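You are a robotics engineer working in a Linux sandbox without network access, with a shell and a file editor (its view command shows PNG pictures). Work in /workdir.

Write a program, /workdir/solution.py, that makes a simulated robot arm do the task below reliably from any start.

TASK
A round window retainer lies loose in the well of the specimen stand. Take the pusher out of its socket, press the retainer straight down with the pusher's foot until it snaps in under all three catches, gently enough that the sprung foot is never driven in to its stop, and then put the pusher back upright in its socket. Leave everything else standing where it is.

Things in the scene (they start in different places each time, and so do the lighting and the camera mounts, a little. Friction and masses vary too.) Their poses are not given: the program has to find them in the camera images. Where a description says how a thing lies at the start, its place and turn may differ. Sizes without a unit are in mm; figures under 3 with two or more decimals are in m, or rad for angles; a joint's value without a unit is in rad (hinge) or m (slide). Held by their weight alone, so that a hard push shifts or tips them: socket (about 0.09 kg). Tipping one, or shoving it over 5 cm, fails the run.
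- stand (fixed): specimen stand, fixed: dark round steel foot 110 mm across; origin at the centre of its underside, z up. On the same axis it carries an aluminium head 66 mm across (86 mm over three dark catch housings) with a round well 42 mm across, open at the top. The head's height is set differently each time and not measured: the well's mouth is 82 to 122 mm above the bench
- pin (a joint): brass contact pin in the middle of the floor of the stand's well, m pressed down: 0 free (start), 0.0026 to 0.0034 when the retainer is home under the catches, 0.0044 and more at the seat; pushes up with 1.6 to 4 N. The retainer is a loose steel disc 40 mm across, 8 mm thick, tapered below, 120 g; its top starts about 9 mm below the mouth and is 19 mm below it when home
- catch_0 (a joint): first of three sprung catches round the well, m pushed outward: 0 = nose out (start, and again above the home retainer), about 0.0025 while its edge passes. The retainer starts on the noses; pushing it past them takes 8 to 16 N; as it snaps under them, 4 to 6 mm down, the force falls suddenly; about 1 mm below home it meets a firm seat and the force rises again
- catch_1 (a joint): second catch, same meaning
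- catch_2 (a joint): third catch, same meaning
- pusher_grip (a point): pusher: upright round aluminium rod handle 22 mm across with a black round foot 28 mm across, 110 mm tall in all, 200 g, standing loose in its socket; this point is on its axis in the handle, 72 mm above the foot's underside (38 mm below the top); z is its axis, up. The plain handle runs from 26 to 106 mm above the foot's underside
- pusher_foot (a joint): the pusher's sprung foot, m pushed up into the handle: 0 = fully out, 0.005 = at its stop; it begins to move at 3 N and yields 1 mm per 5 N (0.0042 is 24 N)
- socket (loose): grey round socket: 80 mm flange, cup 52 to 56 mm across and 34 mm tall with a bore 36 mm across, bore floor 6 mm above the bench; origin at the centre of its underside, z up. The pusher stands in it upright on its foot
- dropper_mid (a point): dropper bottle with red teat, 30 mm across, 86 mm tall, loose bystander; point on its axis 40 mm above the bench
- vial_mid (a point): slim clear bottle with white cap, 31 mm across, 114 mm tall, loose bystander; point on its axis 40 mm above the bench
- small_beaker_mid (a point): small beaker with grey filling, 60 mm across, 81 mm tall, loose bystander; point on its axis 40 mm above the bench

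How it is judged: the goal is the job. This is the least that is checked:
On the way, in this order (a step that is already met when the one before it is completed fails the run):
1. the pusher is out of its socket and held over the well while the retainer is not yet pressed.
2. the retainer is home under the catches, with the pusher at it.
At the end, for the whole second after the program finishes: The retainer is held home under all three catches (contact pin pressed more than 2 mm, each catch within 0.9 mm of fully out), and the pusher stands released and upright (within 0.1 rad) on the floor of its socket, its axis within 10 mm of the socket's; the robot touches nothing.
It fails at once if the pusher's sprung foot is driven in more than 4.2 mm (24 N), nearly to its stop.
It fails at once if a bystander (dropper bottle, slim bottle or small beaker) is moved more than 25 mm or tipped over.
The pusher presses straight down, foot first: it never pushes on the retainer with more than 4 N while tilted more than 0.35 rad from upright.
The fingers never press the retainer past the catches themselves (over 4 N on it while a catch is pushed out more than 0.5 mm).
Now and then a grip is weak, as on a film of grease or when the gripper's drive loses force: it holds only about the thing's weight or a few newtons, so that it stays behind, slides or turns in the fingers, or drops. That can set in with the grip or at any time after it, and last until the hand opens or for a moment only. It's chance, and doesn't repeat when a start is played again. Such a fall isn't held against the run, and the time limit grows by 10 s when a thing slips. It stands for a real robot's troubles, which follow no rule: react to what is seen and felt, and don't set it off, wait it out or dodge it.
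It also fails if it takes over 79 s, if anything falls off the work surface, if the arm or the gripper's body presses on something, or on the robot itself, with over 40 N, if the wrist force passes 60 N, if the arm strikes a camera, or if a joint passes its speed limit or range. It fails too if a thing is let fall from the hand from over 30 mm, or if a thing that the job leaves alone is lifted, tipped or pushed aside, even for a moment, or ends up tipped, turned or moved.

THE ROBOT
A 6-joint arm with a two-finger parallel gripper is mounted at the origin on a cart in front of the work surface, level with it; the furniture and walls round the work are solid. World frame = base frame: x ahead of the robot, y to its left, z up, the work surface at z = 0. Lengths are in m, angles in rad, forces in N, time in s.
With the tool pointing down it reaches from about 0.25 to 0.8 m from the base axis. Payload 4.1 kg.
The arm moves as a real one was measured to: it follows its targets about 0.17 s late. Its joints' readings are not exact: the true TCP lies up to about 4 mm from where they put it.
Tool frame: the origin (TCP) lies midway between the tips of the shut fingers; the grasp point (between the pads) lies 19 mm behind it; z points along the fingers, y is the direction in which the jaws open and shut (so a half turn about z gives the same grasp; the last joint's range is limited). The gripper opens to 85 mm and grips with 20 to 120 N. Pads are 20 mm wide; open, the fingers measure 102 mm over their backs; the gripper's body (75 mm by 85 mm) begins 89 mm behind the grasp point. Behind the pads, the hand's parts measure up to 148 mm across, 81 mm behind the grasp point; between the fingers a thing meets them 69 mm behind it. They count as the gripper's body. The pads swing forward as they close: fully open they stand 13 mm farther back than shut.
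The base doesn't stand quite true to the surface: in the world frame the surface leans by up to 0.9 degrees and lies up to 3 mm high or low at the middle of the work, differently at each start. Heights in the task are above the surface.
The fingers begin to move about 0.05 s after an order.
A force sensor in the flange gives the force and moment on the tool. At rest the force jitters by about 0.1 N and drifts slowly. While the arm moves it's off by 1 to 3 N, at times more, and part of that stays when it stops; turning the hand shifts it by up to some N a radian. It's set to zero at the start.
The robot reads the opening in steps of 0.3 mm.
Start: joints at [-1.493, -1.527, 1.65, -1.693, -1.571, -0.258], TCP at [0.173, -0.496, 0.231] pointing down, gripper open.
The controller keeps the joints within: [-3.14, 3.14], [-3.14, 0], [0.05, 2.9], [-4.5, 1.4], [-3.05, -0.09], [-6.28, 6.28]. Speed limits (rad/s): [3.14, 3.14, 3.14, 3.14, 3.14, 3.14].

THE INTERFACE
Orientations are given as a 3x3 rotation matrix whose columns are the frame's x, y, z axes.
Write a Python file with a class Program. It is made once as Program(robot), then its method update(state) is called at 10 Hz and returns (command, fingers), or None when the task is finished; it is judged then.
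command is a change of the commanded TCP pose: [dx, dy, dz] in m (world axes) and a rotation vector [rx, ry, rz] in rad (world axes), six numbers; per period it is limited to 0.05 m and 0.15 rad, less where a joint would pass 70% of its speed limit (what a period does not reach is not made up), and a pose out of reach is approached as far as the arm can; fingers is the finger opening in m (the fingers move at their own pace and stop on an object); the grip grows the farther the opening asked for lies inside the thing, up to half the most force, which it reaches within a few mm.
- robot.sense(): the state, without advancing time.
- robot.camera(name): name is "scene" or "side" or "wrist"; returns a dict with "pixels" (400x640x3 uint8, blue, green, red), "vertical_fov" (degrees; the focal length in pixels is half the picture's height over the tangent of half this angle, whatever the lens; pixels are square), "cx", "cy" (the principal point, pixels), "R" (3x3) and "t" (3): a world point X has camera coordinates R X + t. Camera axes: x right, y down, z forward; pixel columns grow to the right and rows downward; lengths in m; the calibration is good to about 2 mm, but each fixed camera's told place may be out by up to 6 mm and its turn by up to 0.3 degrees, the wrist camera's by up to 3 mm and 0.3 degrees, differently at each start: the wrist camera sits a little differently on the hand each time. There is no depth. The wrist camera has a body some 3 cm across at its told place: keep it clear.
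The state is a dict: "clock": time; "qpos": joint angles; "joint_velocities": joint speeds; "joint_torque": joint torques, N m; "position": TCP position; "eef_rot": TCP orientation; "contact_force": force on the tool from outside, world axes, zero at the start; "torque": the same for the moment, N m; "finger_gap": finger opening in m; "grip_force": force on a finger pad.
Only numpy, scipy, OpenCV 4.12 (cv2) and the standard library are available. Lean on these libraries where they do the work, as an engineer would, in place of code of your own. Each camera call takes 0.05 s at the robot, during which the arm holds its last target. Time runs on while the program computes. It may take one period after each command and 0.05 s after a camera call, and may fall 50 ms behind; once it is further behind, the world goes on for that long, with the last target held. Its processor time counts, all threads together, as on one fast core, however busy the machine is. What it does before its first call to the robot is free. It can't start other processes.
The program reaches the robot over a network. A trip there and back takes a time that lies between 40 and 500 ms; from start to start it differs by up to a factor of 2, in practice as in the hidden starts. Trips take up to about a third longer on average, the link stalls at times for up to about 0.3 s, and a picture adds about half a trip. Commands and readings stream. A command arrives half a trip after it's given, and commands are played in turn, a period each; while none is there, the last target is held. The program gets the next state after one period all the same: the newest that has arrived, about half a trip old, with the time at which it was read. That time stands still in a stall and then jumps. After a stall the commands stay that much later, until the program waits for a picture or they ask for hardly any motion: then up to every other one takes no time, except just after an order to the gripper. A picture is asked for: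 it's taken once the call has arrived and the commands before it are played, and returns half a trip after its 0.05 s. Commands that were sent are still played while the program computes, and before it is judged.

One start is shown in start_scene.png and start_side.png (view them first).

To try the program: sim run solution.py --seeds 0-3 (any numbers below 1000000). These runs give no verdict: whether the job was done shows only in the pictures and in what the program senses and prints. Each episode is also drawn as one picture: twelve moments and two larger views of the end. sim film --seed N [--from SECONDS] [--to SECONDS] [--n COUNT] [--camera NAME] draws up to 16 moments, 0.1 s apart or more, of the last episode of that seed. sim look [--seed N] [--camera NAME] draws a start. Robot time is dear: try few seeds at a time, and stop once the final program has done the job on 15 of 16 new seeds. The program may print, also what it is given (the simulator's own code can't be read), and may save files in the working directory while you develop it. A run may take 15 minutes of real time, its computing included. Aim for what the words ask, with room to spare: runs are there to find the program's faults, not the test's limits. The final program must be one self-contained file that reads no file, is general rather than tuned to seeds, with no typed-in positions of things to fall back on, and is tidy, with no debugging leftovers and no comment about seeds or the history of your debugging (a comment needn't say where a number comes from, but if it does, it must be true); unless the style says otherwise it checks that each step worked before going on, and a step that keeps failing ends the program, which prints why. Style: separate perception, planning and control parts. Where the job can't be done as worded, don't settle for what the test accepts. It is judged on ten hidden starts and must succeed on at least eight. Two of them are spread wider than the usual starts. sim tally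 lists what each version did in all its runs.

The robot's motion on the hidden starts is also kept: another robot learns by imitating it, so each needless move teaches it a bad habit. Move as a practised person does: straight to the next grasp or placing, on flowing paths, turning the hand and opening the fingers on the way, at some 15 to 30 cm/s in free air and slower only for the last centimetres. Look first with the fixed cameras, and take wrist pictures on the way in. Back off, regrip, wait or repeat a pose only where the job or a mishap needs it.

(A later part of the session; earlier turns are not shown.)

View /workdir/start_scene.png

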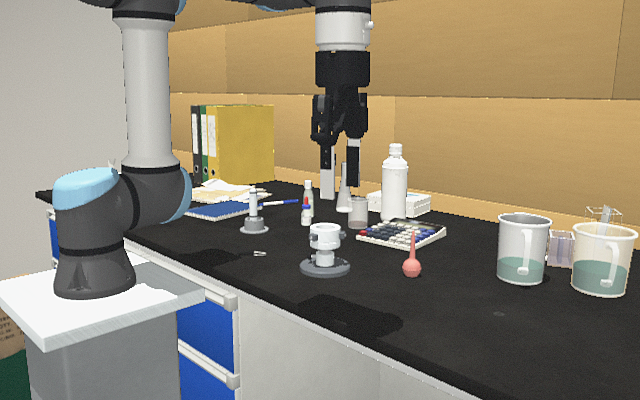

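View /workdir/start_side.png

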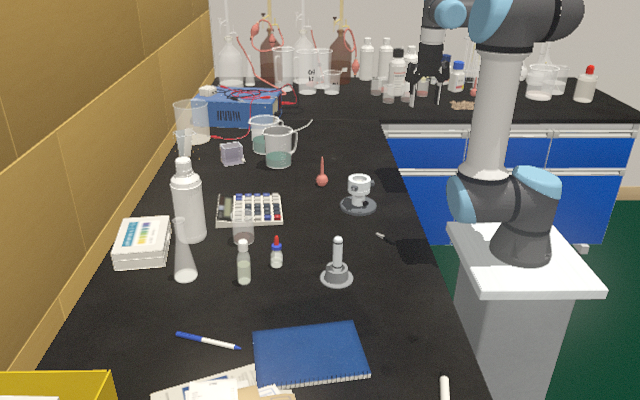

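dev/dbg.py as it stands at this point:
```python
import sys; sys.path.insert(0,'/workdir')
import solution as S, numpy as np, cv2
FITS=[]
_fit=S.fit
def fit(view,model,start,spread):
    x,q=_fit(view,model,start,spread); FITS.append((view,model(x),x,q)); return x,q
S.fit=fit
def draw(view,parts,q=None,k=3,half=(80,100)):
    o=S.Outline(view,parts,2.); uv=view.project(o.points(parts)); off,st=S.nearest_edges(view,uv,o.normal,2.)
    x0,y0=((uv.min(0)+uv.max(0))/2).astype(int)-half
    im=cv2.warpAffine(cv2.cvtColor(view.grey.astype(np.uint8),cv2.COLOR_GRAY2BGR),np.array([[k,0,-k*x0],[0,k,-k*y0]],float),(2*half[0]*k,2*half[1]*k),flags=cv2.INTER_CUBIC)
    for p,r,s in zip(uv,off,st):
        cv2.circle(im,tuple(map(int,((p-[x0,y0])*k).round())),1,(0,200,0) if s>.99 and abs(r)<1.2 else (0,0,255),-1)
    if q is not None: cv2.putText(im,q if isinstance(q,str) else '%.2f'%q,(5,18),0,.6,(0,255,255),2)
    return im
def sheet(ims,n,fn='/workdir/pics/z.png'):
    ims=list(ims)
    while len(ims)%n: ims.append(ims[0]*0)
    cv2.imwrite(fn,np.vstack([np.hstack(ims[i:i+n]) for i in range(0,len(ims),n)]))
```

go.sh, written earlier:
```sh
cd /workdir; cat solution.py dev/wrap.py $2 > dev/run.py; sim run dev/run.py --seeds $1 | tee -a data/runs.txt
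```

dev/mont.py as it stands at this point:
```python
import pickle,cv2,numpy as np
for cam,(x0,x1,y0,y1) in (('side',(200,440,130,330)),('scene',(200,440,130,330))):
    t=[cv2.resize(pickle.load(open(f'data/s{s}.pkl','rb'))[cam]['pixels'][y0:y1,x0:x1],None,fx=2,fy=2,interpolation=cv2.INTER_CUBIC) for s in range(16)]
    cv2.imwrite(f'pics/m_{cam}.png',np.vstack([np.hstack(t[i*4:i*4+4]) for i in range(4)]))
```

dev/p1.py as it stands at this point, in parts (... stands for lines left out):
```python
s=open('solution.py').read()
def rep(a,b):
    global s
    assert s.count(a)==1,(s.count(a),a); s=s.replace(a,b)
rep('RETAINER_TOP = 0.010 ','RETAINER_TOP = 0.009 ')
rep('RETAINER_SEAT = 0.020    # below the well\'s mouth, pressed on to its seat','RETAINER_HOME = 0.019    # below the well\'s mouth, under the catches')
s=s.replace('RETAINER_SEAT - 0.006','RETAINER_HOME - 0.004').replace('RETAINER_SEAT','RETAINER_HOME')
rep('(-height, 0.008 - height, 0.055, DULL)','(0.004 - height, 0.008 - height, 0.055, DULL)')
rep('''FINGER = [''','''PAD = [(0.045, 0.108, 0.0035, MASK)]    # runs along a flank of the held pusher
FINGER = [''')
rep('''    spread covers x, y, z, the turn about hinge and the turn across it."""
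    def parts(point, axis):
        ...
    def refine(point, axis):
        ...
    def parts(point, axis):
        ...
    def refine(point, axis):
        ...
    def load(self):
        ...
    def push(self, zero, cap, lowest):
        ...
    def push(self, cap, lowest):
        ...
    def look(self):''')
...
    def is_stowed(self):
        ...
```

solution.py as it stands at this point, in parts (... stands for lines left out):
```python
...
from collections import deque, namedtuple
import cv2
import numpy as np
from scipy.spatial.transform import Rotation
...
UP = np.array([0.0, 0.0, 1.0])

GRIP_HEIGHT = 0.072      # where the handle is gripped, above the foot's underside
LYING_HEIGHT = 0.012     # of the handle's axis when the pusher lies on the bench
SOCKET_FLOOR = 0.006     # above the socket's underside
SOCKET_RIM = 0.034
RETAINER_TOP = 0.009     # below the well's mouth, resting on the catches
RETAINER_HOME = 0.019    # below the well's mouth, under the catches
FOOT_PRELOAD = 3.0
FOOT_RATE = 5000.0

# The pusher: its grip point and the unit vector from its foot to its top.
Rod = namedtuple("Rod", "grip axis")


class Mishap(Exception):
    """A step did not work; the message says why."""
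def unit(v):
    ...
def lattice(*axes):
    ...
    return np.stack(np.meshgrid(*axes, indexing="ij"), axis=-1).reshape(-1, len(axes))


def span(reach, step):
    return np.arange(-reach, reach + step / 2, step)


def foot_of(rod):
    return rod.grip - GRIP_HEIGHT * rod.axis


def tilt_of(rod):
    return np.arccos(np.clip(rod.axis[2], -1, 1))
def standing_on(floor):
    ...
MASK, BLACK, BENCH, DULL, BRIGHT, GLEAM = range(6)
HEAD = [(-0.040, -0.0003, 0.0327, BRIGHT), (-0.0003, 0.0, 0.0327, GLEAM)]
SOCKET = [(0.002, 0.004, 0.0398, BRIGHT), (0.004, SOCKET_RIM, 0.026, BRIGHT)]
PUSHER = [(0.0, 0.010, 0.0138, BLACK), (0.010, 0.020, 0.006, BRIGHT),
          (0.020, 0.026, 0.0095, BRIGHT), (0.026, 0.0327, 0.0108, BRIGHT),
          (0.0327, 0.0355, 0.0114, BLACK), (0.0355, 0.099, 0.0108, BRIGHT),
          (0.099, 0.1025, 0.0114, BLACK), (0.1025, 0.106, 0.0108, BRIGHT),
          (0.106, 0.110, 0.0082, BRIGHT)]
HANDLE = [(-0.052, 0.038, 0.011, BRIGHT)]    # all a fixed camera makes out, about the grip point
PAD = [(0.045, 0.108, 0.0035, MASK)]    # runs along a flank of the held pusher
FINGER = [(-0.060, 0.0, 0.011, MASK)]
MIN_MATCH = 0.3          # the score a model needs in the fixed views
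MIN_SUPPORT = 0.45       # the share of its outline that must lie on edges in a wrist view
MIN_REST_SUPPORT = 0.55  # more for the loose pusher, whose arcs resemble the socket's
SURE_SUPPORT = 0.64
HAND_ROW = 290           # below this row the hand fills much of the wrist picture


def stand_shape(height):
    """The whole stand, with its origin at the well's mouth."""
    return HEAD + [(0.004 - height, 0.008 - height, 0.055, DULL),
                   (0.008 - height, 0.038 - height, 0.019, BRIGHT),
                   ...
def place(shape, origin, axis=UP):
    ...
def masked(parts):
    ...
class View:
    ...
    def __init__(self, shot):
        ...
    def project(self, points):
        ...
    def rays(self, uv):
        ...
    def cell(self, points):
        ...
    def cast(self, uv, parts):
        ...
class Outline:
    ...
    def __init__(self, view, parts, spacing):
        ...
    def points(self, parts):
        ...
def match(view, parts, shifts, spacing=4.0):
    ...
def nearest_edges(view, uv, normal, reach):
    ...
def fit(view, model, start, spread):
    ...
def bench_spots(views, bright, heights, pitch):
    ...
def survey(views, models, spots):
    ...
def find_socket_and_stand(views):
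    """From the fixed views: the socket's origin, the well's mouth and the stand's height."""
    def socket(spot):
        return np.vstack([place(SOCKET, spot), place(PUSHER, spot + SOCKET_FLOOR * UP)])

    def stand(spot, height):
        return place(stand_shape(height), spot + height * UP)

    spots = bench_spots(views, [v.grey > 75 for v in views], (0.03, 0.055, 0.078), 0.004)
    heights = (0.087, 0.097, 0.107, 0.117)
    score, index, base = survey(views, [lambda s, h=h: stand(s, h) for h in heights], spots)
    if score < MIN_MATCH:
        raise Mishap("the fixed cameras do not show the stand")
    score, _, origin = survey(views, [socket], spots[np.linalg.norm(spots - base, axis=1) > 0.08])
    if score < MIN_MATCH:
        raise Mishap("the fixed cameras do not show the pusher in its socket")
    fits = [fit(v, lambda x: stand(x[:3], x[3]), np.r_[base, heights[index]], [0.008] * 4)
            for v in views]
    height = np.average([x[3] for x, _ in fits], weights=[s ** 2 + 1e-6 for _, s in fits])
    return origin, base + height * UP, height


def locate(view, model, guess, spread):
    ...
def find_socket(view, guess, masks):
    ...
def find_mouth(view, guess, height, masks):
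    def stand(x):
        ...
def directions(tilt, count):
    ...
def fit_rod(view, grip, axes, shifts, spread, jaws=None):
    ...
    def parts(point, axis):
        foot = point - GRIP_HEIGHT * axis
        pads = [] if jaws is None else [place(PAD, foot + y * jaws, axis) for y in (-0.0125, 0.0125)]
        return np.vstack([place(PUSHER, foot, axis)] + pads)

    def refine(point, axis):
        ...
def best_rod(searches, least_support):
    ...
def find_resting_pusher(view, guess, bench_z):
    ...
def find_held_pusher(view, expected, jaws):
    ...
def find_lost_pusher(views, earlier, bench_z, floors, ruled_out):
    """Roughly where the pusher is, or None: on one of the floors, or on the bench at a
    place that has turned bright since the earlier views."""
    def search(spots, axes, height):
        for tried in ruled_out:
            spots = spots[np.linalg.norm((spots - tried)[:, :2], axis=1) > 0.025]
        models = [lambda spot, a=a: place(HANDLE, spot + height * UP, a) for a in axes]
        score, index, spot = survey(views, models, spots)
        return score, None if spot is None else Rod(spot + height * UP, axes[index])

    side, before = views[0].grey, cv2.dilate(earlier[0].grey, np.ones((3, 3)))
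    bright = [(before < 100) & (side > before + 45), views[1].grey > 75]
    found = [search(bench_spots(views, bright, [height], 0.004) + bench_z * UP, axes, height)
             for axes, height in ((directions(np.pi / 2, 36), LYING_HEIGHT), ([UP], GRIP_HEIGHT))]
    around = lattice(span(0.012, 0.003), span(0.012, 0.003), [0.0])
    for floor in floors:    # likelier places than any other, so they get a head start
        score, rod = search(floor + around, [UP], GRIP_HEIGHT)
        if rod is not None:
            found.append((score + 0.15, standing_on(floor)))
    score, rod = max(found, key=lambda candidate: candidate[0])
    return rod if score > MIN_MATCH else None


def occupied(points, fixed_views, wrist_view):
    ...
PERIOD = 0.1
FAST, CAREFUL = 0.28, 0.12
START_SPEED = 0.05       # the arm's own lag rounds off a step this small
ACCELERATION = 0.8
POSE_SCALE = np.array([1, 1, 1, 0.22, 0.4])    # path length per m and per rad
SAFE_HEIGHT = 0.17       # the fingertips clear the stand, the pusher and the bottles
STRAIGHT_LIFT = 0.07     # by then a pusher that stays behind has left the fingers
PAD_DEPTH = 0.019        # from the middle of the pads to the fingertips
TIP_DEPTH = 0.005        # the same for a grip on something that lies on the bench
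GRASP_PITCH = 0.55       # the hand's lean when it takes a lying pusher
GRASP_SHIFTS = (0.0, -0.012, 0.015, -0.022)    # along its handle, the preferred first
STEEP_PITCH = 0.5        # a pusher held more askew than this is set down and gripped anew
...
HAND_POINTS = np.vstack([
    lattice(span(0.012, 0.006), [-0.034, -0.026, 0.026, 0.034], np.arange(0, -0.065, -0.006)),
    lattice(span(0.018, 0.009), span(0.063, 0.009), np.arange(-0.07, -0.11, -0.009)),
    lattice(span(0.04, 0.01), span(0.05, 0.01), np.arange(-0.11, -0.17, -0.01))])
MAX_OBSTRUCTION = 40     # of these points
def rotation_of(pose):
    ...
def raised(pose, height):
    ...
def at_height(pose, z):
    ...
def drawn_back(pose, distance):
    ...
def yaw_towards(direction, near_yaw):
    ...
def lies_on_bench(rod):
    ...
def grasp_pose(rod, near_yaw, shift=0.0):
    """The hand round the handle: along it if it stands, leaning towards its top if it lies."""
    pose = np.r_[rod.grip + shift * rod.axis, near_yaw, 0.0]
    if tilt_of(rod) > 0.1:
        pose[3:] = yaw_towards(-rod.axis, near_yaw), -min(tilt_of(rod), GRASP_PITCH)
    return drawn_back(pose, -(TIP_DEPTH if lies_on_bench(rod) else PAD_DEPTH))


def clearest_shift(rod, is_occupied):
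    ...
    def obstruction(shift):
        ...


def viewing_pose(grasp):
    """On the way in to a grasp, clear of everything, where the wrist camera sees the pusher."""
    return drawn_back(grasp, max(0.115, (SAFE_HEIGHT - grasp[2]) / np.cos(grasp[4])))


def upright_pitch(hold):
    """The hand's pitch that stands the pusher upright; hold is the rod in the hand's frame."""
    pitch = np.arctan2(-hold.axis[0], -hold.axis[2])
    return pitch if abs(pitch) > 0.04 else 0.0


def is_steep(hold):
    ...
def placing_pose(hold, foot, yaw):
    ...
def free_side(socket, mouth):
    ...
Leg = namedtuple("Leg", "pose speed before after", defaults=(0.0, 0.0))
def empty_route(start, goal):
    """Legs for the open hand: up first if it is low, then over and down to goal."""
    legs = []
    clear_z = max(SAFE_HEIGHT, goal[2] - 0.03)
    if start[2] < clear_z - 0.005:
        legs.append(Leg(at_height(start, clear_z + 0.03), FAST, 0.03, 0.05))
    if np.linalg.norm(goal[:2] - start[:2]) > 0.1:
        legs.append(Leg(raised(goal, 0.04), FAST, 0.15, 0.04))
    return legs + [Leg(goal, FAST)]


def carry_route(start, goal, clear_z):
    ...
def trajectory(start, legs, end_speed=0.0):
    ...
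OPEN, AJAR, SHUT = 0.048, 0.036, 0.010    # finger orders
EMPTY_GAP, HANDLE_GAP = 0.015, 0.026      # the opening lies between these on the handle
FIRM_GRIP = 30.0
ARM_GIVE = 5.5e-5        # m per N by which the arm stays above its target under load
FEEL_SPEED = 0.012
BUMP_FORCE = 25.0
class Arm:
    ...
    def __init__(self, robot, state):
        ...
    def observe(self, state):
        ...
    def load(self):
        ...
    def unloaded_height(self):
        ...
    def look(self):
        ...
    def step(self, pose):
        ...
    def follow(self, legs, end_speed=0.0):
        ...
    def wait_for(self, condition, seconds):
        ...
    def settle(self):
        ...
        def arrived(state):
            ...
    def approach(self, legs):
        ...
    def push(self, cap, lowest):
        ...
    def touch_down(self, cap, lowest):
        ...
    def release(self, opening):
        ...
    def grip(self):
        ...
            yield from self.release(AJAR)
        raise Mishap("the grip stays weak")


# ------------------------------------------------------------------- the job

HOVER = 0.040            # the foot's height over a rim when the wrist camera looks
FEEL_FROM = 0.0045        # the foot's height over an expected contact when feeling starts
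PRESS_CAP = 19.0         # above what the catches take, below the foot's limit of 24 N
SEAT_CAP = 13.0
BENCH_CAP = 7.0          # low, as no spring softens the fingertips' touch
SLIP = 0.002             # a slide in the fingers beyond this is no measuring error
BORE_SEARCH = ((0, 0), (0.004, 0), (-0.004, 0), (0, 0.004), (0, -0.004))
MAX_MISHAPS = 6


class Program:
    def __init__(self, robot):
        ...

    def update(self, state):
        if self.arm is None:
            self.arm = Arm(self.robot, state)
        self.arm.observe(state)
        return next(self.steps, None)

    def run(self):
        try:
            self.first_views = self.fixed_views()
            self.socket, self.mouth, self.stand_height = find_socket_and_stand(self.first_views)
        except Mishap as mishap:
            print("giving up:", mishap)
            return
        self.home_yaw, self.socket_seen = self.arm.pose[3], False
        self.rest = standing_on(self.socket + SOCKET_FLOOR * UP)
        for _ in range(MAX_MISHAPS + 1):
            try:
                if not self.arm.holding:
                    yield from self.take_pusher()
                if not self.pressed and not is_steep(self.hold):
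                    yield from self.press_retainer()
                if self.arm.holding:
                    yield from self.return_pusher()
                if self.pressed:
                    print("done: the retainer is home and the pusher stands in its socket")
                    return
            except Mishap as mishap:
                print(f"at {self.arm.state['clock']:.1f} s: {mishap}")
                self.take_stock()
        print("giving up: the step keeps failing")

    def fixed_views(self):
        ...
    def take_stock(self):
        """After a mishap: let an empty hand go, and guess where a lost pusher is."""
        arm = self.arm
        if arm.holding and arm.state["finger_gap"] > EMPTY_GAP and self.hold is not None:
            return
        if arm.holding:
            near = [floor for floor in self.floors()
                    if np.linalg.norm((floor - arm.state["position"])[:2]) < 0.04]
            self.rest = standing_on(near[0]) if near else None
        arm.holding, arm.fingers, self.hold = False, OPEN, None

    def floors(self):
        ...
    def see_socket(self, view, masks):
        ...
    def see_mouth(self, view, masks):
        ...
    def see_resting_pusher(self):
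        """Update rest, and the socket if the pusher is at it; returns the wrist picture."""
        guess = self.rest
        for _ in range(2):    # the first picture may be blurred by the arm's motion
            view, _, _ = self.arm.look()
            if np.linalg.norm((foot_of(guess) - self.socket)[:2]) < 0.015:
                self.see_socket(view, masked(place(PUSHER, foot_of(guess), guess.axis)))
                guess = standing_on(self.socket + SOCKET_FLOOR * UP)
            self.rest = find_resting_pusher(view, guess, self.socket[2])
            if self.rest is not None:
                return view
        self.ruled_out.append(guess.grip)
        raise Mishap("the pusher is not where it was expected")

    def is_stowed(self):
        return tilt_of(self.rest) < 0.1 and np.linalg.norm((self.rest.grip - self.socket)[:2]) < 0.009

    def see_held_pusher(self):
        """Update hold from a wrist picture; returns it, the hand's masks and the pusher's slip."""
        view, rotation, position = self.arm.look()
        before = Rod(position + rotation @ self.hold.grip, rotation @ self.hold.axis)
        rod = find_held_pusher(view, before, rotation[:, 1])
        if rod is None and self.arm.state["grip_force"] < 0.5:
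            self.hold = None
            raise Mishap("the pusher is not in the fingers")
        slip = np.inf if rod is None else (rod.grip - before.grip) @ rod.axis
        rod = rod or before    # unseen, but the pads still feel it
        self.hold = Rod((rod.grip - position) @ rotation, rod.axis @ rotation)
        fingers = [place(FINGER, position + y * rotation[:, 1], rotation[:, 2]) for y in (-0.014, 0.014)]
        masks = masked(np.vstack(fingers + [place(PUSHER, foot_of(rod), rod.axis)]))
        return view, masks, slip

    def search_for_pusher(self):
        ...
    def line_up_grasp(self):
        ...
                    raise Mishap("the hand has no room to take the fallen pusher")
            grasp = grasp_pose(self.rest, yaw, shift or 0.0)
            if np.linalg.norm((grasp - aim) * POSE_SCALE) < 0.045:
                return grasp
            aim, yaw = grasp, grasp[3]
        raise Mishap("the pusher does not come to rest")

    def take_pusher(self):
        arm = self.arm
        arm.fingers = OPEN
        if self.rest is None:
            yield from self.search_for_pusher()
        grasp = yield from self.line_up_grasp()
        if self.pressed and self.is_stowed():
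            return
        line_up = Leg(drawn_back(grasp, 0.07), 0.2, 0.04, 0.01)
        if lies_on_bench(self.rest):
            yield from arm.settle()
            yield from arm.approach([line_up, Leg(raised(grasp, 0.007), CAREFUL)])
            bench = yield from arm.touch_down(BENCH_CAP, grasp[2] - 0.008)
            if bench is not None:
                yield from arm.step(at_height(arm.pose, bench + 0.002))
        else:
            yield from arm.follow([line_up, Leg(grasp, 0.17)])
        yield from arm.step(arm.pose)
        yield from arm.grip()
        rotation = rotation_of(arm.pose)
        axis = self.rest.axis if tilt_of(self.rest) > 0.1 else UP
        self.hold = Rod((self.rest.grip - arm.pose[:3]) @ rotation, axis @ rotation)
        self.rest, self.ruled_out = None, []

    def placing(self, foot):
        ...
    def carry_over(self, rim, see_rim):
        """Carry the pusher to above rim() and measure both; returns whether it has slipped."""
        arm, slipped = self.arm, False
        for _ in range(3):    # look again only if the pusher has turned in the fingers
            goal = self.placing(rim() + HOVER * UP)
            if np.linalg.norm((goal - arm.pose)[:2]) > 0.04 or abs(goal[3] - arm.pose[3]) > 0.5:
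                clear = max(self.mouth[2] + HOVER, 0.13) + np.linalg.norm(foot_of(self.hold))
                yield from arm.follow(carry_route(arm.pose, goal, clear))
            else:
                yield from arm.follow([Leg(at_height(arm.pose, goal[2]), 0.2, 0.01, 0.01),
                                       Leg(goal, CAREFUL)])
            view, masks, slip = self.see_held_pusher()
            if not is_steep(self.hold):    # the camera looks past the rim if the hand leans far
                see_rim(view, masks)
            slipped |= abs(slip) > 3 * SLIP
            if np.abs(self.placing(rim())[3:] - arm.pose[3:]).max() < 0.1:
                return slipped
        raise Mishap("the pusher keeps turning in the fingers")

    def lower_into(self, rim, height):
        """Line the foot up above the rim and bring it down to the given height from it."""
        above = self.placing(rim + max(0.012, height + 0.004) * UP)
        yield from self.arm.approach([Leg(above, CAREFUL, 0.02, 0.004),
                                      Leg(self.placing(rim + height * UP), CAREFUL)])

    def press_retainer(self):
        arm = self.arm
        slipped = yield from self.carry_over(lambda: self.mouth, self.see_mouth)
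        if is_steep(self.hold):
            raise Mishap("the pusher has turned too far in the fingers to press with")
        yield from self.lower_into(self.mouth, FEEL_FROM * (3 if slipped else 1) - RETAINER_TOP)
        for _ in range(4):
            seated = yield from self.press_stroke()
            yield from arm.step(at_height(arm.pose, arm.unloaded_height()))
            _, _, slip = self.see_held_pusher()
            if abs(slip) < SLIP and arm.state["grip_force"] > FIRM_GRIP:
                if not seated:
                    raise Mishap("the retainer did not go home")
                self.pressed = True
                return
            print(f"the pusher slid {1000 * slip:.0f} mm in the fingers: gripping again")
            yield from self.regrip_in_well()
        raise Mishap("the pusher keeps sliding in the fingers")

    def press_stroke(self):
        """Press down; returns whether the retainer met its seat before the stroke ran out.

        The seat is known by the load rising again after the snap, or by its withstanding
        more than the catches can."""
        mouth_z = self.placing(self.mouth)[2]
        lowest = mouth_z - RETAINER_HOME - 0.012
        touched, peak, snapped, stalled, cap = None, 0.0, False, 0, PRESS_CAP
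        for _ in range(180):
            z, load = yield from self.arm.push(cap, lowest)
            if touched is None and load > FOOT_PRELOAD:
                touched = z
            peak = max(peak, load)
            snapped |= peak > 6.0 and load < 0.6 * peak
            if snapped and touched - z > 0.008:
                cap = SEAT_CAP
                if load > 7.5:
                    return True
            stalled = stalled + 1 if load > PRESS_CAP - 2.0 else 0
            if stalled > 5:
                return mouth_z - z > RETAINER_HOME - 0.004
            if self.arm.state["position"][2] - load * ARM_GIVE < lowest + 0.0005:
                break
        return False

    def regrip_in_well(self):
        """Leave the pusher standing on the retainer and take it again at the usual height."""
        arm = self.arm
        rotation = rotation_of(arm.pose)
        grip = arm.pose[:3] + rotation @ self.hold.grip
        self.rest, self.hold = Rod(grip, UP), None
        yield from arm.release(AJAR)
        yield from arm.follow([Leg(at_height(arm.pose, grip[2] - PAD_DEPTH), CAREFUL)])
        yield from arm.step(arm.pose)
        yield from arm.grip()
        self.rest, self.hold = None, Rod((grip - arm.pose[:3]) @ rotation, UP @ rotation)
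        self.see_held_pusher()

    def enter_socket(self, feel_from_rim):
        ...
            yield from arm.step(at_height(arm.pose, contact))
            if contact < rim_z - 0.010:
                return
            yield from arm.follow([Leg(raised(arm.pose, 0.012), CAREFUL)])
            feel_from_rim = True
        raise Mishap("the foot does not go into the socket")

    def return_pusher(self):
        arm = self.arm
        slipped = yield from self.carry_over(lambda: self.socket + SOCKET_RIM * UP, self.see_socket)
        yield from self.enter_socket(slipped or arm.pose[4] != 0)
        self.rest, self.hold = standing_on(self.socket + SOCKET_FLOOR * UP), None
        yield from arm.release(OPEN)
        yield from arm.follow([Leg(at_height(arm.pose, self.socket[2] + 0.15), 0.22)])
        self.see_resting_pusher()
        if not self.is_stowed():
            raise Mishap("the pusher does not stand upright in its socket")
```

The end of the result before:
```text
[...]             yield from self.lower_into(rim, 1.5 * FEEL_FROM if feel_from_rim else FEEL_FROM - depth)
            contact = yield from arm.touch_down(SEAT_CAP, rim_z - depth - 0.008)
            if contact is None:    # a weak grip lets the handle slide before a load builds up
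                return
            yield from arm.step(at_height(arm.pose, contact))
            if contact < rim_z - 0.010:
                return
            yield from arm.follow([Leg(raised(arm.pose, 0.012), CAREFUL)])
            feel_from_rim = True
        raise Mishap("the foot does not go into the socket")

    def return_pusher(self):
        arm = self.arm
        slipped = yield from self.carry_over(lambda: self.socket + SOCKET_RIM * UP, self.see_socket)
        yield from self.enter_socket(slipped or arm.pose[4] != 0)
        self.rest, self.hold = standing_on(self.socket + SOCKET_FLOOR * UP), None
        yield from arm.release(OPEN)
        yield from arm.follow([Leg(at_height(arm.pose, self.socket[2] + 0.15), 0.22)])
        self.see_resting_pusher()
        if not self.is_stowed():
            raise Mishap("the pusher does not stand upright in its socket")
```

```bash
cd /workdir; cat > dev/t15.py <<'E'
from dbg import *
import pickle,glob
shots=[(lambda d:(d['side'],d['scene']))(pickle.load(open(f'data/s{s}.pkl','rb'))) for s in range(16)]
seen=set()
for fn in sorted(glob.glob('data/r_*')):
    p=pickle.load(open(fn,'rb'))[1]; k=tuple(np.round(p[1][1]['t'],4))
    if k not in seen and all(k!=tuple(np.round(s[0]['t'],4)) for s in shots): seen.add(k); shots.append((p[1][1],p[2][1]))
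sv=S.survey; out=[]
def survey(v,m,sp):
    r=sv(v,m,sp); r2=sv(v,m,sp[np.linalg.norm(sp-r[2],axis=1)>.05]); out.append('%.2f/%.2f'%(r[0],r2[0])); return r
S.survey=survey
for a,b in shots:
    out.clear(); V=[S.View(a),S.View(b)]; o,m,h=S.find_socket_and_stand(V)
    im=a['pixels'].copy(); u,v=V[0].project(m-.02*S.UP).astype(int); x,y=V[0].project(o+.02*S.UP).astype(int)
    patch=a['pixels'][v-17:v+17,u-15:u+15]; im[y-17:y+17,x-15:x+15]=patch
    o2,m2,_=S.find_socket_and_stand([S.View(dict(a,pixels=im)),V[1]])
    print(out,'%.0f %.0f'%(np.linalg.norm(o-o2)*1e3,np.linalg.norm(m-m2)*1e3),'apart %.0f'%(np.linalg.norm((o-m)[:2])*1e3))
E
python3 dev/t15.py
```

```text
['0.41/0.26', '0.40/0.17', '0.41/0.26', '0.35/0.17'] 0 0 apart 418
['0.55/0.24', '0.51/0.19', '0.54/0.24', '0.37/0.19'] 6 0 apart 247
['0.55/0.30', '0.51/0.21', '0.56/0.30', '0.41/0.20'] 6 0 apart 238
['0.57/0.23', '0.54/0.17', '0.58/0.23', '0.43/0.19'] 6 0 apart 315
['0.59/0.23', '0.55/0.18', '0.59/0.24', '0.43/0.18'] 4 0 apart 242
['0.61/0.28', '0.57/0.18', '0.61/0.28', '0.45/0.19'] 6 0 apart 240
['0.59/0.25', '0.45/0.24', '0.59/0.25', '0.33/0.24'] 0 0 apart 294
['0.59/0.27', '0.56/0.16', '0.59/0.26', '0.43/0.20'] 0 0 apart 271
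['0.54/0.29', '0.58/0.22', '0.54/0.27', '0.44/0.22'] 9 0 apart 185
['0.48/0.24', '0.52/0.17', '0.44/0.24', '0.45/0.16'] 4 0 apart 192
['0.51/0.24', '0.47/0.20', '0.51/0.23', '0.38/0.20'] 0 0 apart 312
['0.51/0.26', '0.40/0.18', '0.51/0.26', '0.31/0.18'] 0 0 apart 362
['0.60/0.23', '0.61/0.17', '0.60/0.24', '0.47/0.17'] 0 0 apart 331
['0.57/0.29', '0.53/0.17', '0.57/0.33', '0.39/0.17'] 6 4 apart 348
['0.50/0.25', '0.57/0.19', '0.50/0.25', '0.44/0.19'] 0 0 apart 271
['0.52/0.26', '0.57/0.18', '0.52/0.26', '0.50/0.18'] 4 0 apart 218
['0.56/0.25', '0.46/0.17', '0.56/0.25', '0.34/0.18'] 0 0 apart 244
Traceback (most recent call last):
  File "/workdir/dev/t15.py", line 16, in <module>
    o2,m2,_=S.find_socket_and_stand([S.View(dict(a,pixels=im)),V[1]])
            ~~~~~~~~~~~~~~~~~~~~~~~^^^^^^^^^^^^^^^^^^^^^^^^^^^^^^^^^^
  File "/workdir/solution.py", line 275, in find_socket_and_stand
    raise Mishap("the fixed cameras do not show the pusher in its socket")
solution.Mishap: the fixed cameras do not show the pusher in its socket
```

```bash
cd /workdir; cat > dev/p12.py <<'E'
exec(open('dev/p1.py').read().split("rep('RETAINER_TOP")[0])
rep('''MIN_MATCH = 0.3          # the score a model needs in the fixed views
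MIN_SUPPORT = 0.45       # the share of its outline that must lie on edges in a wrist view
''','''MIN_MATCH = 0.2          # the score a model needs in the fixed views
MIN_HANDLE_MATCH = 0.3   # more for the bare handle, which many things resemble
MIN_SUPPORT = 0.45       # the share of an outline that must lie on edges in a wrist view
''')
rep('score > MIN_MATCH else','score > MIN_HANDLE_MATCH else')
rep('SURE_SUPPORT = 0.64\n','SURE_SUPPORT = 0.64      # from here on no wider search is made\n')
rep('''        pads = [] if jaws is None else [place(PAD, foot + y * jaws, axis) for y in (-0.0125, 0.0125)]
        return np.vstack([place(PUSHER, foot, axis)] + pads)''','''        flanks = [] if jaws is None else [foot - 0.0125 * jaws, foot + 0.0125 * jaws]
        return np.vstack([place(PUSHER, foot, axis)] + [place(PAD, f, axis) for f in flanks])''')
rep('''        return tilt_of(self.rest) < 0.1 and np.linalg.norm((self.rest.grip - self.socket)[:2]) < 0.009''','''        return tilt_of(self.rest) < UPRIGHT and apart(self.rest.grip, self.socket) < 0.009''')
rep('''        fingers = [place(FINGER, position + y * rotation[:, 1], rotation[:, 2]) for y in (-0.014, 0.014)]''','''        tips = [position + y * rotation[:, 1] for y in (-0.014, 0.014)]
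        fingers = [place(FINGER, tip, rotation[:, 2]) for tip in tips]''')
rep('''def foot_of(rod):''','''def apart(a, b):
    """The distance between points or poses as seen from above."""
    return np.linalg.norm(a[..., :2] - b[..., :2], axis=-1)


def foot_of(rod):''')
rep('np.linalg.norm(spots - base, axis=1) > 0.08','apart(spots, base) > 0.08')
rep('np.linalg.norm((spots - tried)[:, :2], axis=1)','apart(spots, tried)')
rep('np.linalg.norm(goal[:2] - start[:2])','apart(goal, start)')
rep('''[floor for floor in self.floors()
                    if np.linalg.norm((floor - arm.state["position"])[:2]) < 0.04]''','''[floor for floor in self.floors() if apart(floor, arm.state["position"]) < 0.04]''')
rep('np.linalg.norm((foot_of(guess) - self.socket)[:2])','apart(foot_of(guess), self.socket)')
rep('np.linalg.norm((goal - arm.pose)[:2])','apart(goal, arm.pose)')
rep('if tilt_of(rod) > 0.1:','if tilt_of(rod) > UPRIGHT:'); rep('tilt_of(self.rest) > 0.1','tilt_of(self.rest) > UPRIGHT')
rep('''FOOT_PRELOAD = 3.0
FOOT_RATE = 5000.0
''','''FOOT_PRELOAD = 3.0       # the load at which the sprung foot begins to move
FOOT_RATE = 5000.0       # N per m from there on
UPRIGHT = 0.1            # the largest tilt that counts as upright
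''')
rep('FEEL_FROM = 0.0045        #','FEEL_FROM = 0.0045       #')
rep('SEAT_CAP = 13.0\n',"SEAT_CAP = 13.0          # on the retainer's seat and on the socket's floor\n")
rep('''"""Update hold from a wrist picture; returns it, the hand's masks and the pusher's slip."""''','''"""Update hold; returns the wrist picture, masks for hand and pusher, and the slide."""''')
rep('''"""After a mishap: let an empty hand go, and guess where a lost pusher is."""''','''"""After a mishap: open the hand unless it holds the pusher, and guess where that is."""''')
rep('''load < 0.6 * peak''','''load < min(0.6 * peak, 6.0)''')
rep('''                if load > 7.5:
                    return True''','''                if load > 7.5:
                    print(f"snap at {peak:.1f} N, seat {1000 * (touched - z):.1f} mm down")
                    return True''')
rep('''            print(f"the pusher slid {1000 * slip:.0f} mm in the fingers: gripping again")''','''            print(f"the grip is not sound (slide {1000 * slip:.0f} mm): gripping again")''')
rep('''        rotation = rotation_of(arm.pose)
        axis = self.rest.axis if tilt_of(self.rest) > UPRIGHT else UP
        self.hold = Rod((self.rest.grip - arm.pose[:3]) @ rotation, axis @ rotation)
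        self.rest, self.ruled_out = None, []
''','''        self.note_grip()

    def note_grip(self):
        """The fingers have closed on the pusher where it rested."""
        axis = self.rest.axis if tilt_of(self.rest) > UPRIGHT else UP
        self.hold = in_hand(Rod(self.rest.grip, axis), self.arm.rotation, self.arm.pose[:3])
        self.rest, self.ruled_out = None, []
''')
rep('''        self.rest, self.hold = None, Rod((grip - arm.pose[:3]) @ rotation, UP @ rotation)
''','''        self.note_grip()
''')
rep('''        rotation = rotation_of(arm.pose)
        grip = arm.pose[:3] + rotation @ self.hold.grip
''','''        grip = arm.pose[:3] + arm.rotation @ self.hold.grip
''')
rep('Rod((rod.grip - position) @ rotation, rod.axis @ rotation)','in_hand(rod, rotation, position)')
rep('''def upright_pitch(hold):''','''def in_hand(rod, rotation, position):
    """The rod in the frame of a hand with the given rotation and position."""
    return Rod((rod.grip - position) @ rotation, rod.axis @ rotation)


def upright_pitch(hold):''')
rep('''    def take_pusher(self):
''','''    def take_pusher(self):
        """Grip the pusher wherever it rests, unless the job turns out to be done."""
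''')
rep('''    def press_retainer(self):
''','''    def press_retainer(self):
        """Press the retainer home. A stroke counts only if the pusher did not slide in it."""
''')
rep('''    def return_pusher(self):
''','''    def return_pusher(self):
        """Stand the pusher in its socket, let go, draw back and check how it stands."""
''')
rep('''    def run(self):
''','''    def run(self):
        """The whole job. After a mishap it goes on with whichever step is still open."""
''')
open('solution.py','w').write(s)
E
python3 dev/p12.py; awk 'length>100{print FNR": "length}' solution.py; python3 -m pyflakes solution.py 2>&1 | head; python3 dev/t15.py | tail -9; md5sum solution.py; sim run solution.py --seeds 100-103
```

```text
['0.52/0.26', '0.57/0.18', '0.52/0.26', '0.50/0.18'] 4 0 apart 218
['0.56/0.25', '0.46/0.17', '0.56/0.25', '0.34/0.18'] 0 0 apart 244
['0.50/0.25', '0.39/0.23', '0.41/0.26', '0.27/0.24'] 16 20 apart 193
['0.49/0.33', '0.41/0.18', '0.49/0.33', '0.37/0.18'] 8 0 apart 330
['0.43/0.22', '0.51/0.19', '0.42/0.21', '0.42/0.18'] 4 4 apart 386
['0.51/0.23', '0.46/0.16', '0.51/0.24', '0.38/0.16'] 13 0 apart 312
['0.60/0.22', '0.52/0.18', '0.60/0.22', '0.38/0.19'] 4 0 apart 323
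['0.57/0.28', '0.51/0.21', '0.54/0.28', '0.40/0.21'] 14 1 apart 149
['0.59/0.25', '0.48/0.17', '0.59/0.26', '0.35/0.17'] 9 0 apart 296
f0568b2b227b42056443add05a8b3537  solution.py
seed 100: ran (17.08 s, 0.4 s of it while the program computed)
  peaks (forces smoothed over 0.04 s; joint_speed as a share of its limit): {'wrist_N': 9.86, 'joint_speed': 0.24}
  printed:
    snap at 10.8 N, seat 9.6 mm down
    done: the retainer is home and the pusher stands in its socket
seed 101: ran (16.22 s, 0.23 s of it while the program computed)
  peaks (forces smoothed over 0.04 s; joint_speed as a share of its limit): {'wrist_N': 8.87, 'joint_speed': 0.19}
  printed:
    snap at 10.0 N, seat 9.6 mm down
    done: the retainer is home and the pusher stands in its socket
seed 102: ran (17.67 s, 0.28 s of it while the program computed)
  peaks (forces smoothed over 0.04 s; joint_speed as a share of its limit): {'wrist_N': 9.48, 'joint_speed': 0.19}
  printed:
    snap at 8.9 N, seat 9.3 mm down
    done: the retainer is home and the pusher stands in its socket
seed 103: ran (16.79 s, 0.31 s of it while the program computed)
  peaks (forces smoothed over 0.04 s; joint_speed as a share of its limit): {'wrist_N': 8.54, 'joint_speed': 0.2}
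  printed:
    snap at 10.0 N, seat 9.7 mm down
    done: the retainer is home and the pusher stands in its socket
seed 100 drawn, picture: /workdir/pics/film_55_100.png
seed 101 drawn, picture: /workdir/pics/film_55_101.png
seed 102 drawn, picture: /workdir/pics/film_55_102.png
seed 103 drawn, picture: /workdir/pics/film_55_103.png
4 run
```

View /workdir/pics/film_55_102.png

```bash
cd /workdir; sim run solution.py --seeds 104-109 | grep -v printed
```

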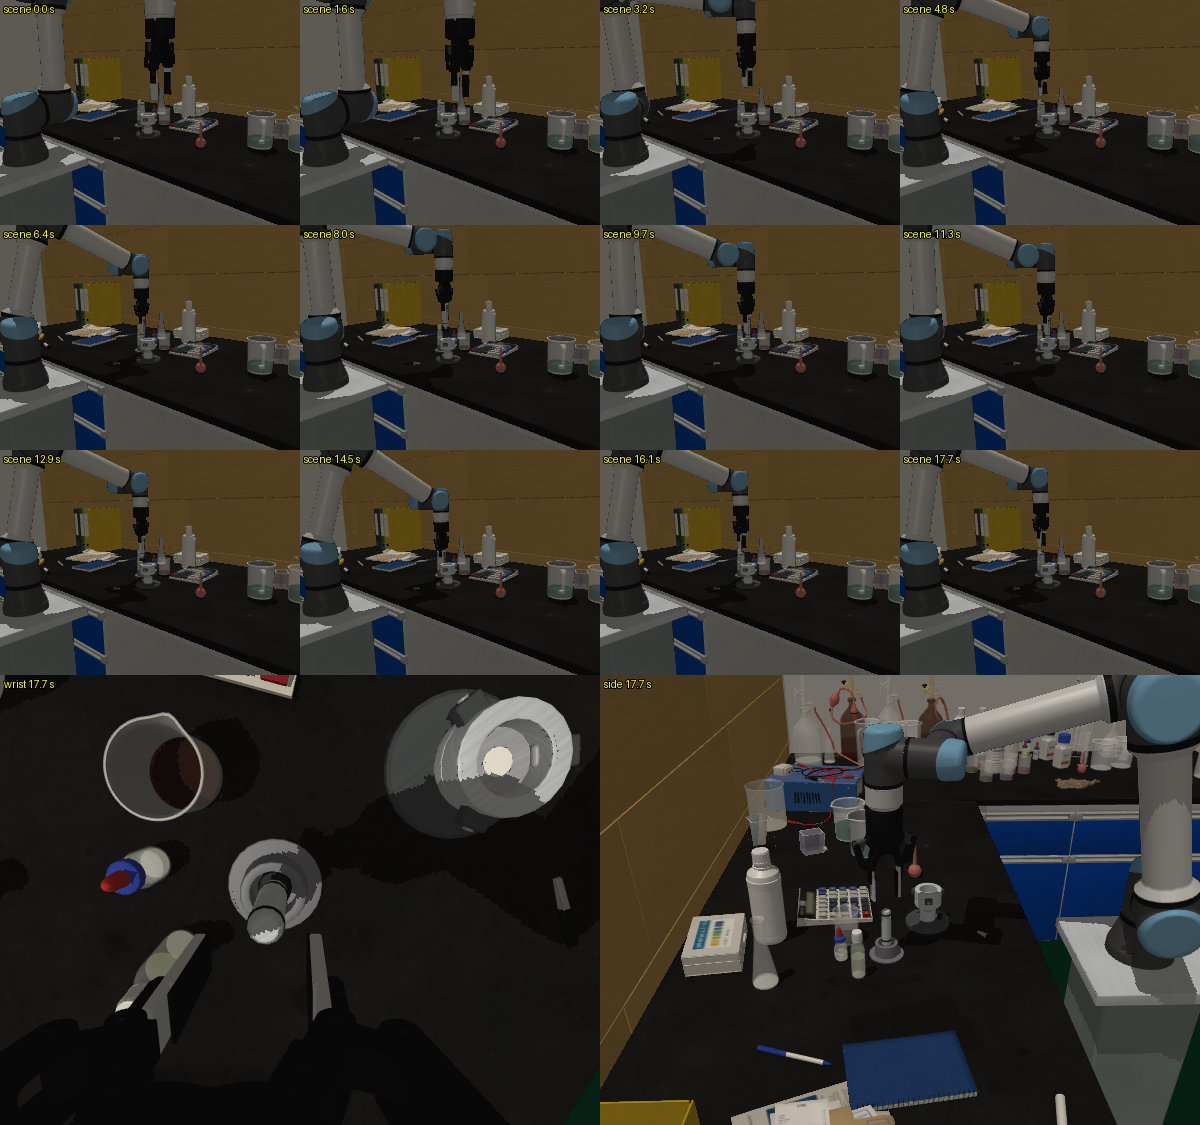

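```text
seed 104: ran (29.53 s)
  peaks (forces smoothed over 0.04 s; joint_speed as a share of its limit): {'wrist_N': 16.79, 'joint_speed': 0.25}
    snap at 8.7 N, seat 18.8 mm down
    the grip is not sound (slide 9 mm): gripping again
    done: the retainer is home and the pusher stands in its socket
seed 105: ran (16.9 s, 0.08 s of it while the program computed)
  peaks (forces smoothed over 0.04 s; joint_speed as a share of its limit): {'wrist_N': 9.92, 'joint_speed': 0.24}
    snap at 9.3 N, seat 9.4 mm down
    done: the retainer is home and the pusher stands in its socket
seed 106: ran (18.24 s, 0.11 s of it while the program computed)
  peaks (forces smoothed over 0.04 s; joint_speed as a share of its limit): {'wrist_N': 10.17, 'joint_speed': 0.18}
    snap at 10.0 N, seat 9.5 mm down
    done: the retainer is home and the pusher stands in its socket
seed 107: ran (16.31 s, 0.07 s of it while the program computed)
  peaks (forces smoothed over 0.04 s; joint_speed as a share of its limit): {'wrist_N': 8.15, 'joint_speed': 0.21}
    snap at 10.3 N, seat 9.8 mm down
    done: the retainer is home and the pusher stands in its socket
seed 108: ran (18.03 s, 0.26 s of it while the program computed)
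  peaks (forces smoothed over 0.04 s; joint_speed as a share of its limit): {'wrist_N': 9.29, 'joint_speed': 0.21}
    snap at 9.2 N, seat 9.5 mm down
    done: the retainer is home and the pusher stands in its socket
seed 109: ran (16.17 s, 0.09 s of it while the program computed)
  peaks (forces smoothed over 0.04 s; joint_speed as a share of its limit): {'wrist_N': 9.33, 'joint_speed': 0.18}
    snap at 10.2 N, seat 11.6 mm down
    done: the retainer is home and the pusher stands in its socket
seed 104 drawn, picture: /workdir/pics/film_61_104.png
seed 105 drawn, picture: /workdir/pics/film_61_105.png
seed 106 drawn, picture: /workdir/pics/film_61_106.png
seed 107 drawn, picture: /workdir/pics/film_61_107.png
seed 108 drawn, picture: /workdir/pics/film_61_108.png
seed 109 drawn, picture: /workdir/pics/film_61_109.png
6 run
```

```bash
cd /workdir; sim run solution.py --seeds 110-115 | grep -v printed; md5sum solution.py; sim tally
```

```text
seed 110: ran (17.07 s)
  peaks (forces smoothed over 0.04 s; joint_speed as a share of its limit): {'wrist_N': 10.36, 'joint_speed': 0.19}
    snap at 10.5 N, seat 9.5 mm down
    done: the retainer is home and the pusher stands in its socket
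seed 111: ran (17.59 s, 0.14 s of it while the program computed)
  peaks (forces smoothed over 0.04 s; joint_speed as a share of its limit): {'wrist_N': 8.55, 'joint_speed': 0.23}
    snap at 9.4 N, seat 9.6 mm down
    done: the retainer is home and the pusher stands in its socket
seed 112: ran (18.47 s, 0.2 s of it while the program computed)
  peaks (forces smoothed over 0.04 s; joint_speed as a share of its limit): {'wrist_N': 10.1, 'joint_speed': 0.21}
    snap at 9.5 N, seat 9.7 mm down
    done: the retainer is home and the pusher stands in its socket
seed 113: ran (19.53 s, 0.25 s of it while the program computed)
  peaks (forces smoothed over 0.04 s; joint_speed as a share of its limit): {'wrist_N': 9.85, 'joint_speed': 0.25}
    snap at 10.7 N, seat 9.8 mm down
    done: the retainer is home and the pusher stands in its socket
seed 114: ran (15.96 s, 0.06 s of it while the program computed)
  peaks (forces smoothed over 0.04 s; joint_speed as a share of its limit): {'wrist_N': 9.58, 'joint_speed': 0.21}
    snap at 9.1 N, seat 9.8 mm down
    done: the retainer is home and the pusher stands in its socket
seed 115: ran (15.4 s)
  peaks (forces smoothed over 0.04 s; joint_speed as a share of its limit): {'wrist_N': 10.16, 'joint_speed': 0.19}
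    snap at 10.7 N, seat 9.7 mm down
    done: the retainer is home and the pusher stands in its socket
seed 110 drawn, picture: /workdir/pics/film_67_110.png
seed 111 drawn, picture: /workdir/pics/film_67_111.png
seed 112 drawn, picture: /workdir/pics/film_67_112.png
seed 113 drawn, picture: /workdir/pics/film_67_113.png
seed 114 drawn, picture: /workdir/pics/film_67_114.png
seed 115 drawn, picture: /workdir/pics/film_67_115.png
6 run
f0568b2b227b42056443add05a8b3537  solution.py
versions 1-8: 30 runs
version 9, dev/run.py: 8 runs, on seeds 20-27; peak wrist force 10 N, highest fall 1 mm, largest shift of a thing to be left alone 9 mm
version 10, dev/run.py: 1 runs, on seeds 2; peak wrist force 8 N, highest fall 0 mm, largest shift of a thing to be left alone 9 mm
version 11, dev/run.py: 1 runs, on seeds 14; peak wrist force 9 N, highest fall 1 mm, largest shift of a thing to be left alone 9 mm
version 12, dev/run.py: 2 runs, on seeds 12-13; peak wrist force 10 N, highest fall 137 mm, largest shift of a thing to be left alone 9 mm
version 13, dev/run.py: 1 runs, on seeds 14; peak wrist force 13 N, highest fall 1 mm, largest shift of a thing to be left alone 9 mm
version 14, dev/run.py: 1 runs, on seeds 13; peak wrist force 22 N, highest fall 151 mm, largest shift of a thing to be left alone 9 mm
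version 15, dev/run.py: 1 runs, on seeds 15; peak wrist force 62 N, highest fall 37 mm, largest shift of a thing to be left alone 10 mm
version 16, dev/run.py: 1 runs, on seeds 13; peak wrist force 21 N, highest fall 159 mm, largest shift of a thing to be left alone 9 mm
version 17, dev/run.py: 1 runs, on seeds 15; peak wrist force 8 N, highest fall 0 mm, largest shift of a thing to be left alone 9 mm
version 18, dev/run.py: 3 runs, on seeds 23-25; peak wrist force 17 N, highest fall 112 mm, largest shift of a thing to be left alone 9 mm
version 19, dev/run.py: 1 runs, on seeds 15; peak wrist force 9 N, highest fall 0 mm, largest shift of a thing to be left alone 9 mm
version 20, solution.py as it stands: 16 runs, on seeds 100-115; peak wrist force 17 N, highest fall 1 mm, largest shift of a thing to be left alone 9 mm
```

```bash
cd /workdir; cat > dev/f_nopress.py <<'E'

_Q=Program
class Program(_Q):
    def press_retainer(s):
        yield from s.carry_over(lambda: s.mouth, s.see_mouth)
        yield from s.lower_into(s.mouth, 0.0)
        s.pressed=True
E
bash dev/go.sh 102 dev/f_nopress.py | head -2; sim tally | tail -2
```

View /workdir/pics/film_61_104.png

```text
seed 102: ran (14.52 s, 0.08 s of it while the program computed)
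  peaks (forces smoothed over 0.04 s; joint_speed as a share of its limit): {'wrist_N': 6.64, 'joint_speed': 0.19}
version 20, solution.py as it stands: 16 runs, on seeds 100-115; peak wrist force 17 N, highest fall 1 mm, largest shift of a thing to be left alone 9 mm
version 21, dev/run.py: 1 runs, on seeds 102; peak wrist force 7 N, highest fall 0 mm, largest shift of a thing to be left alone 0 mm
```

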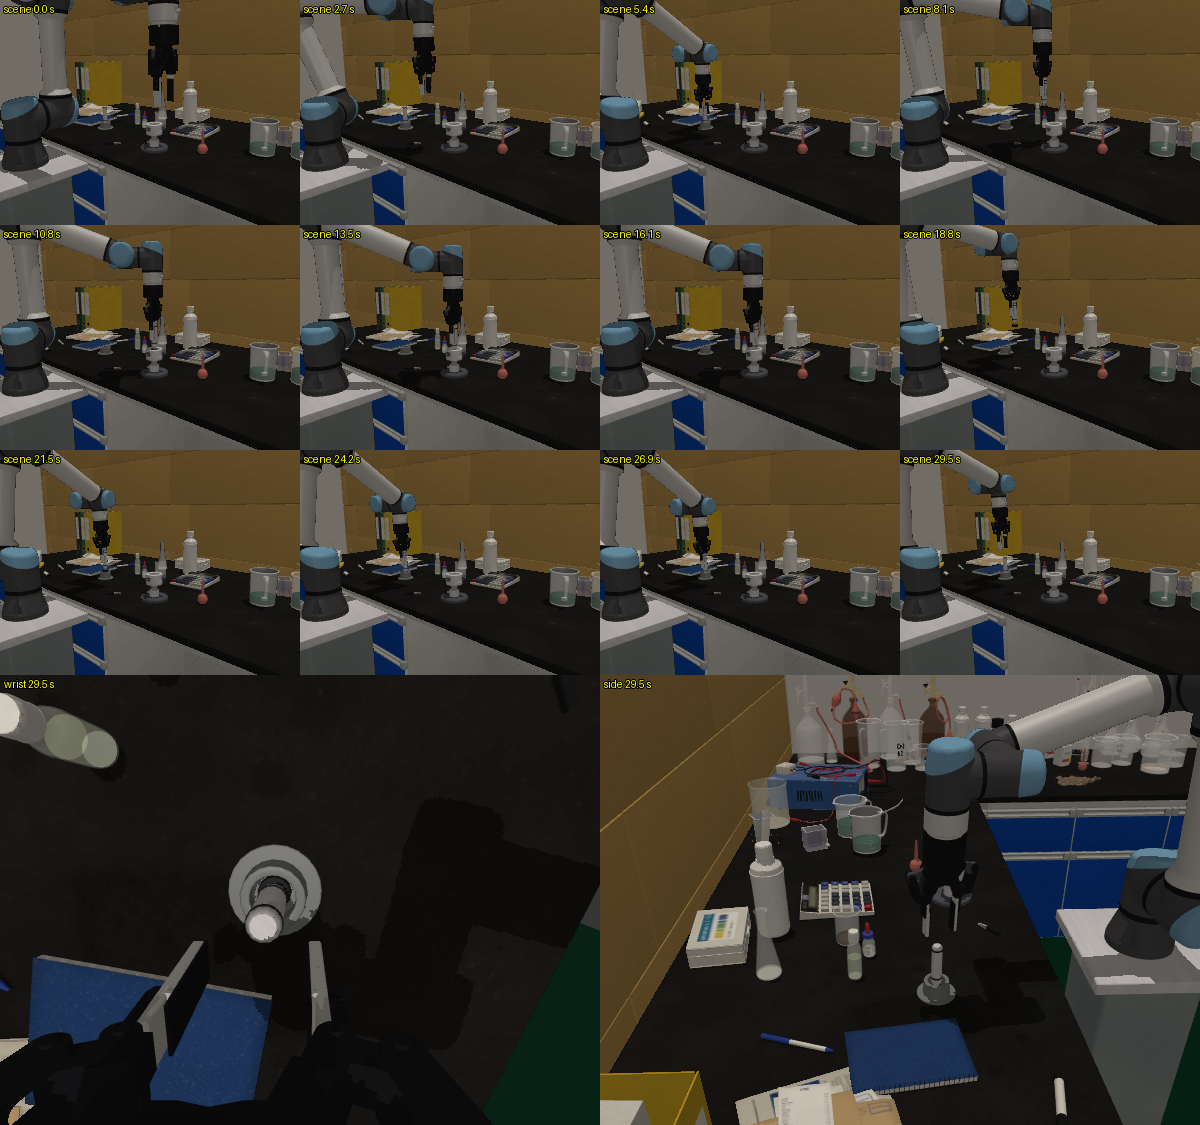

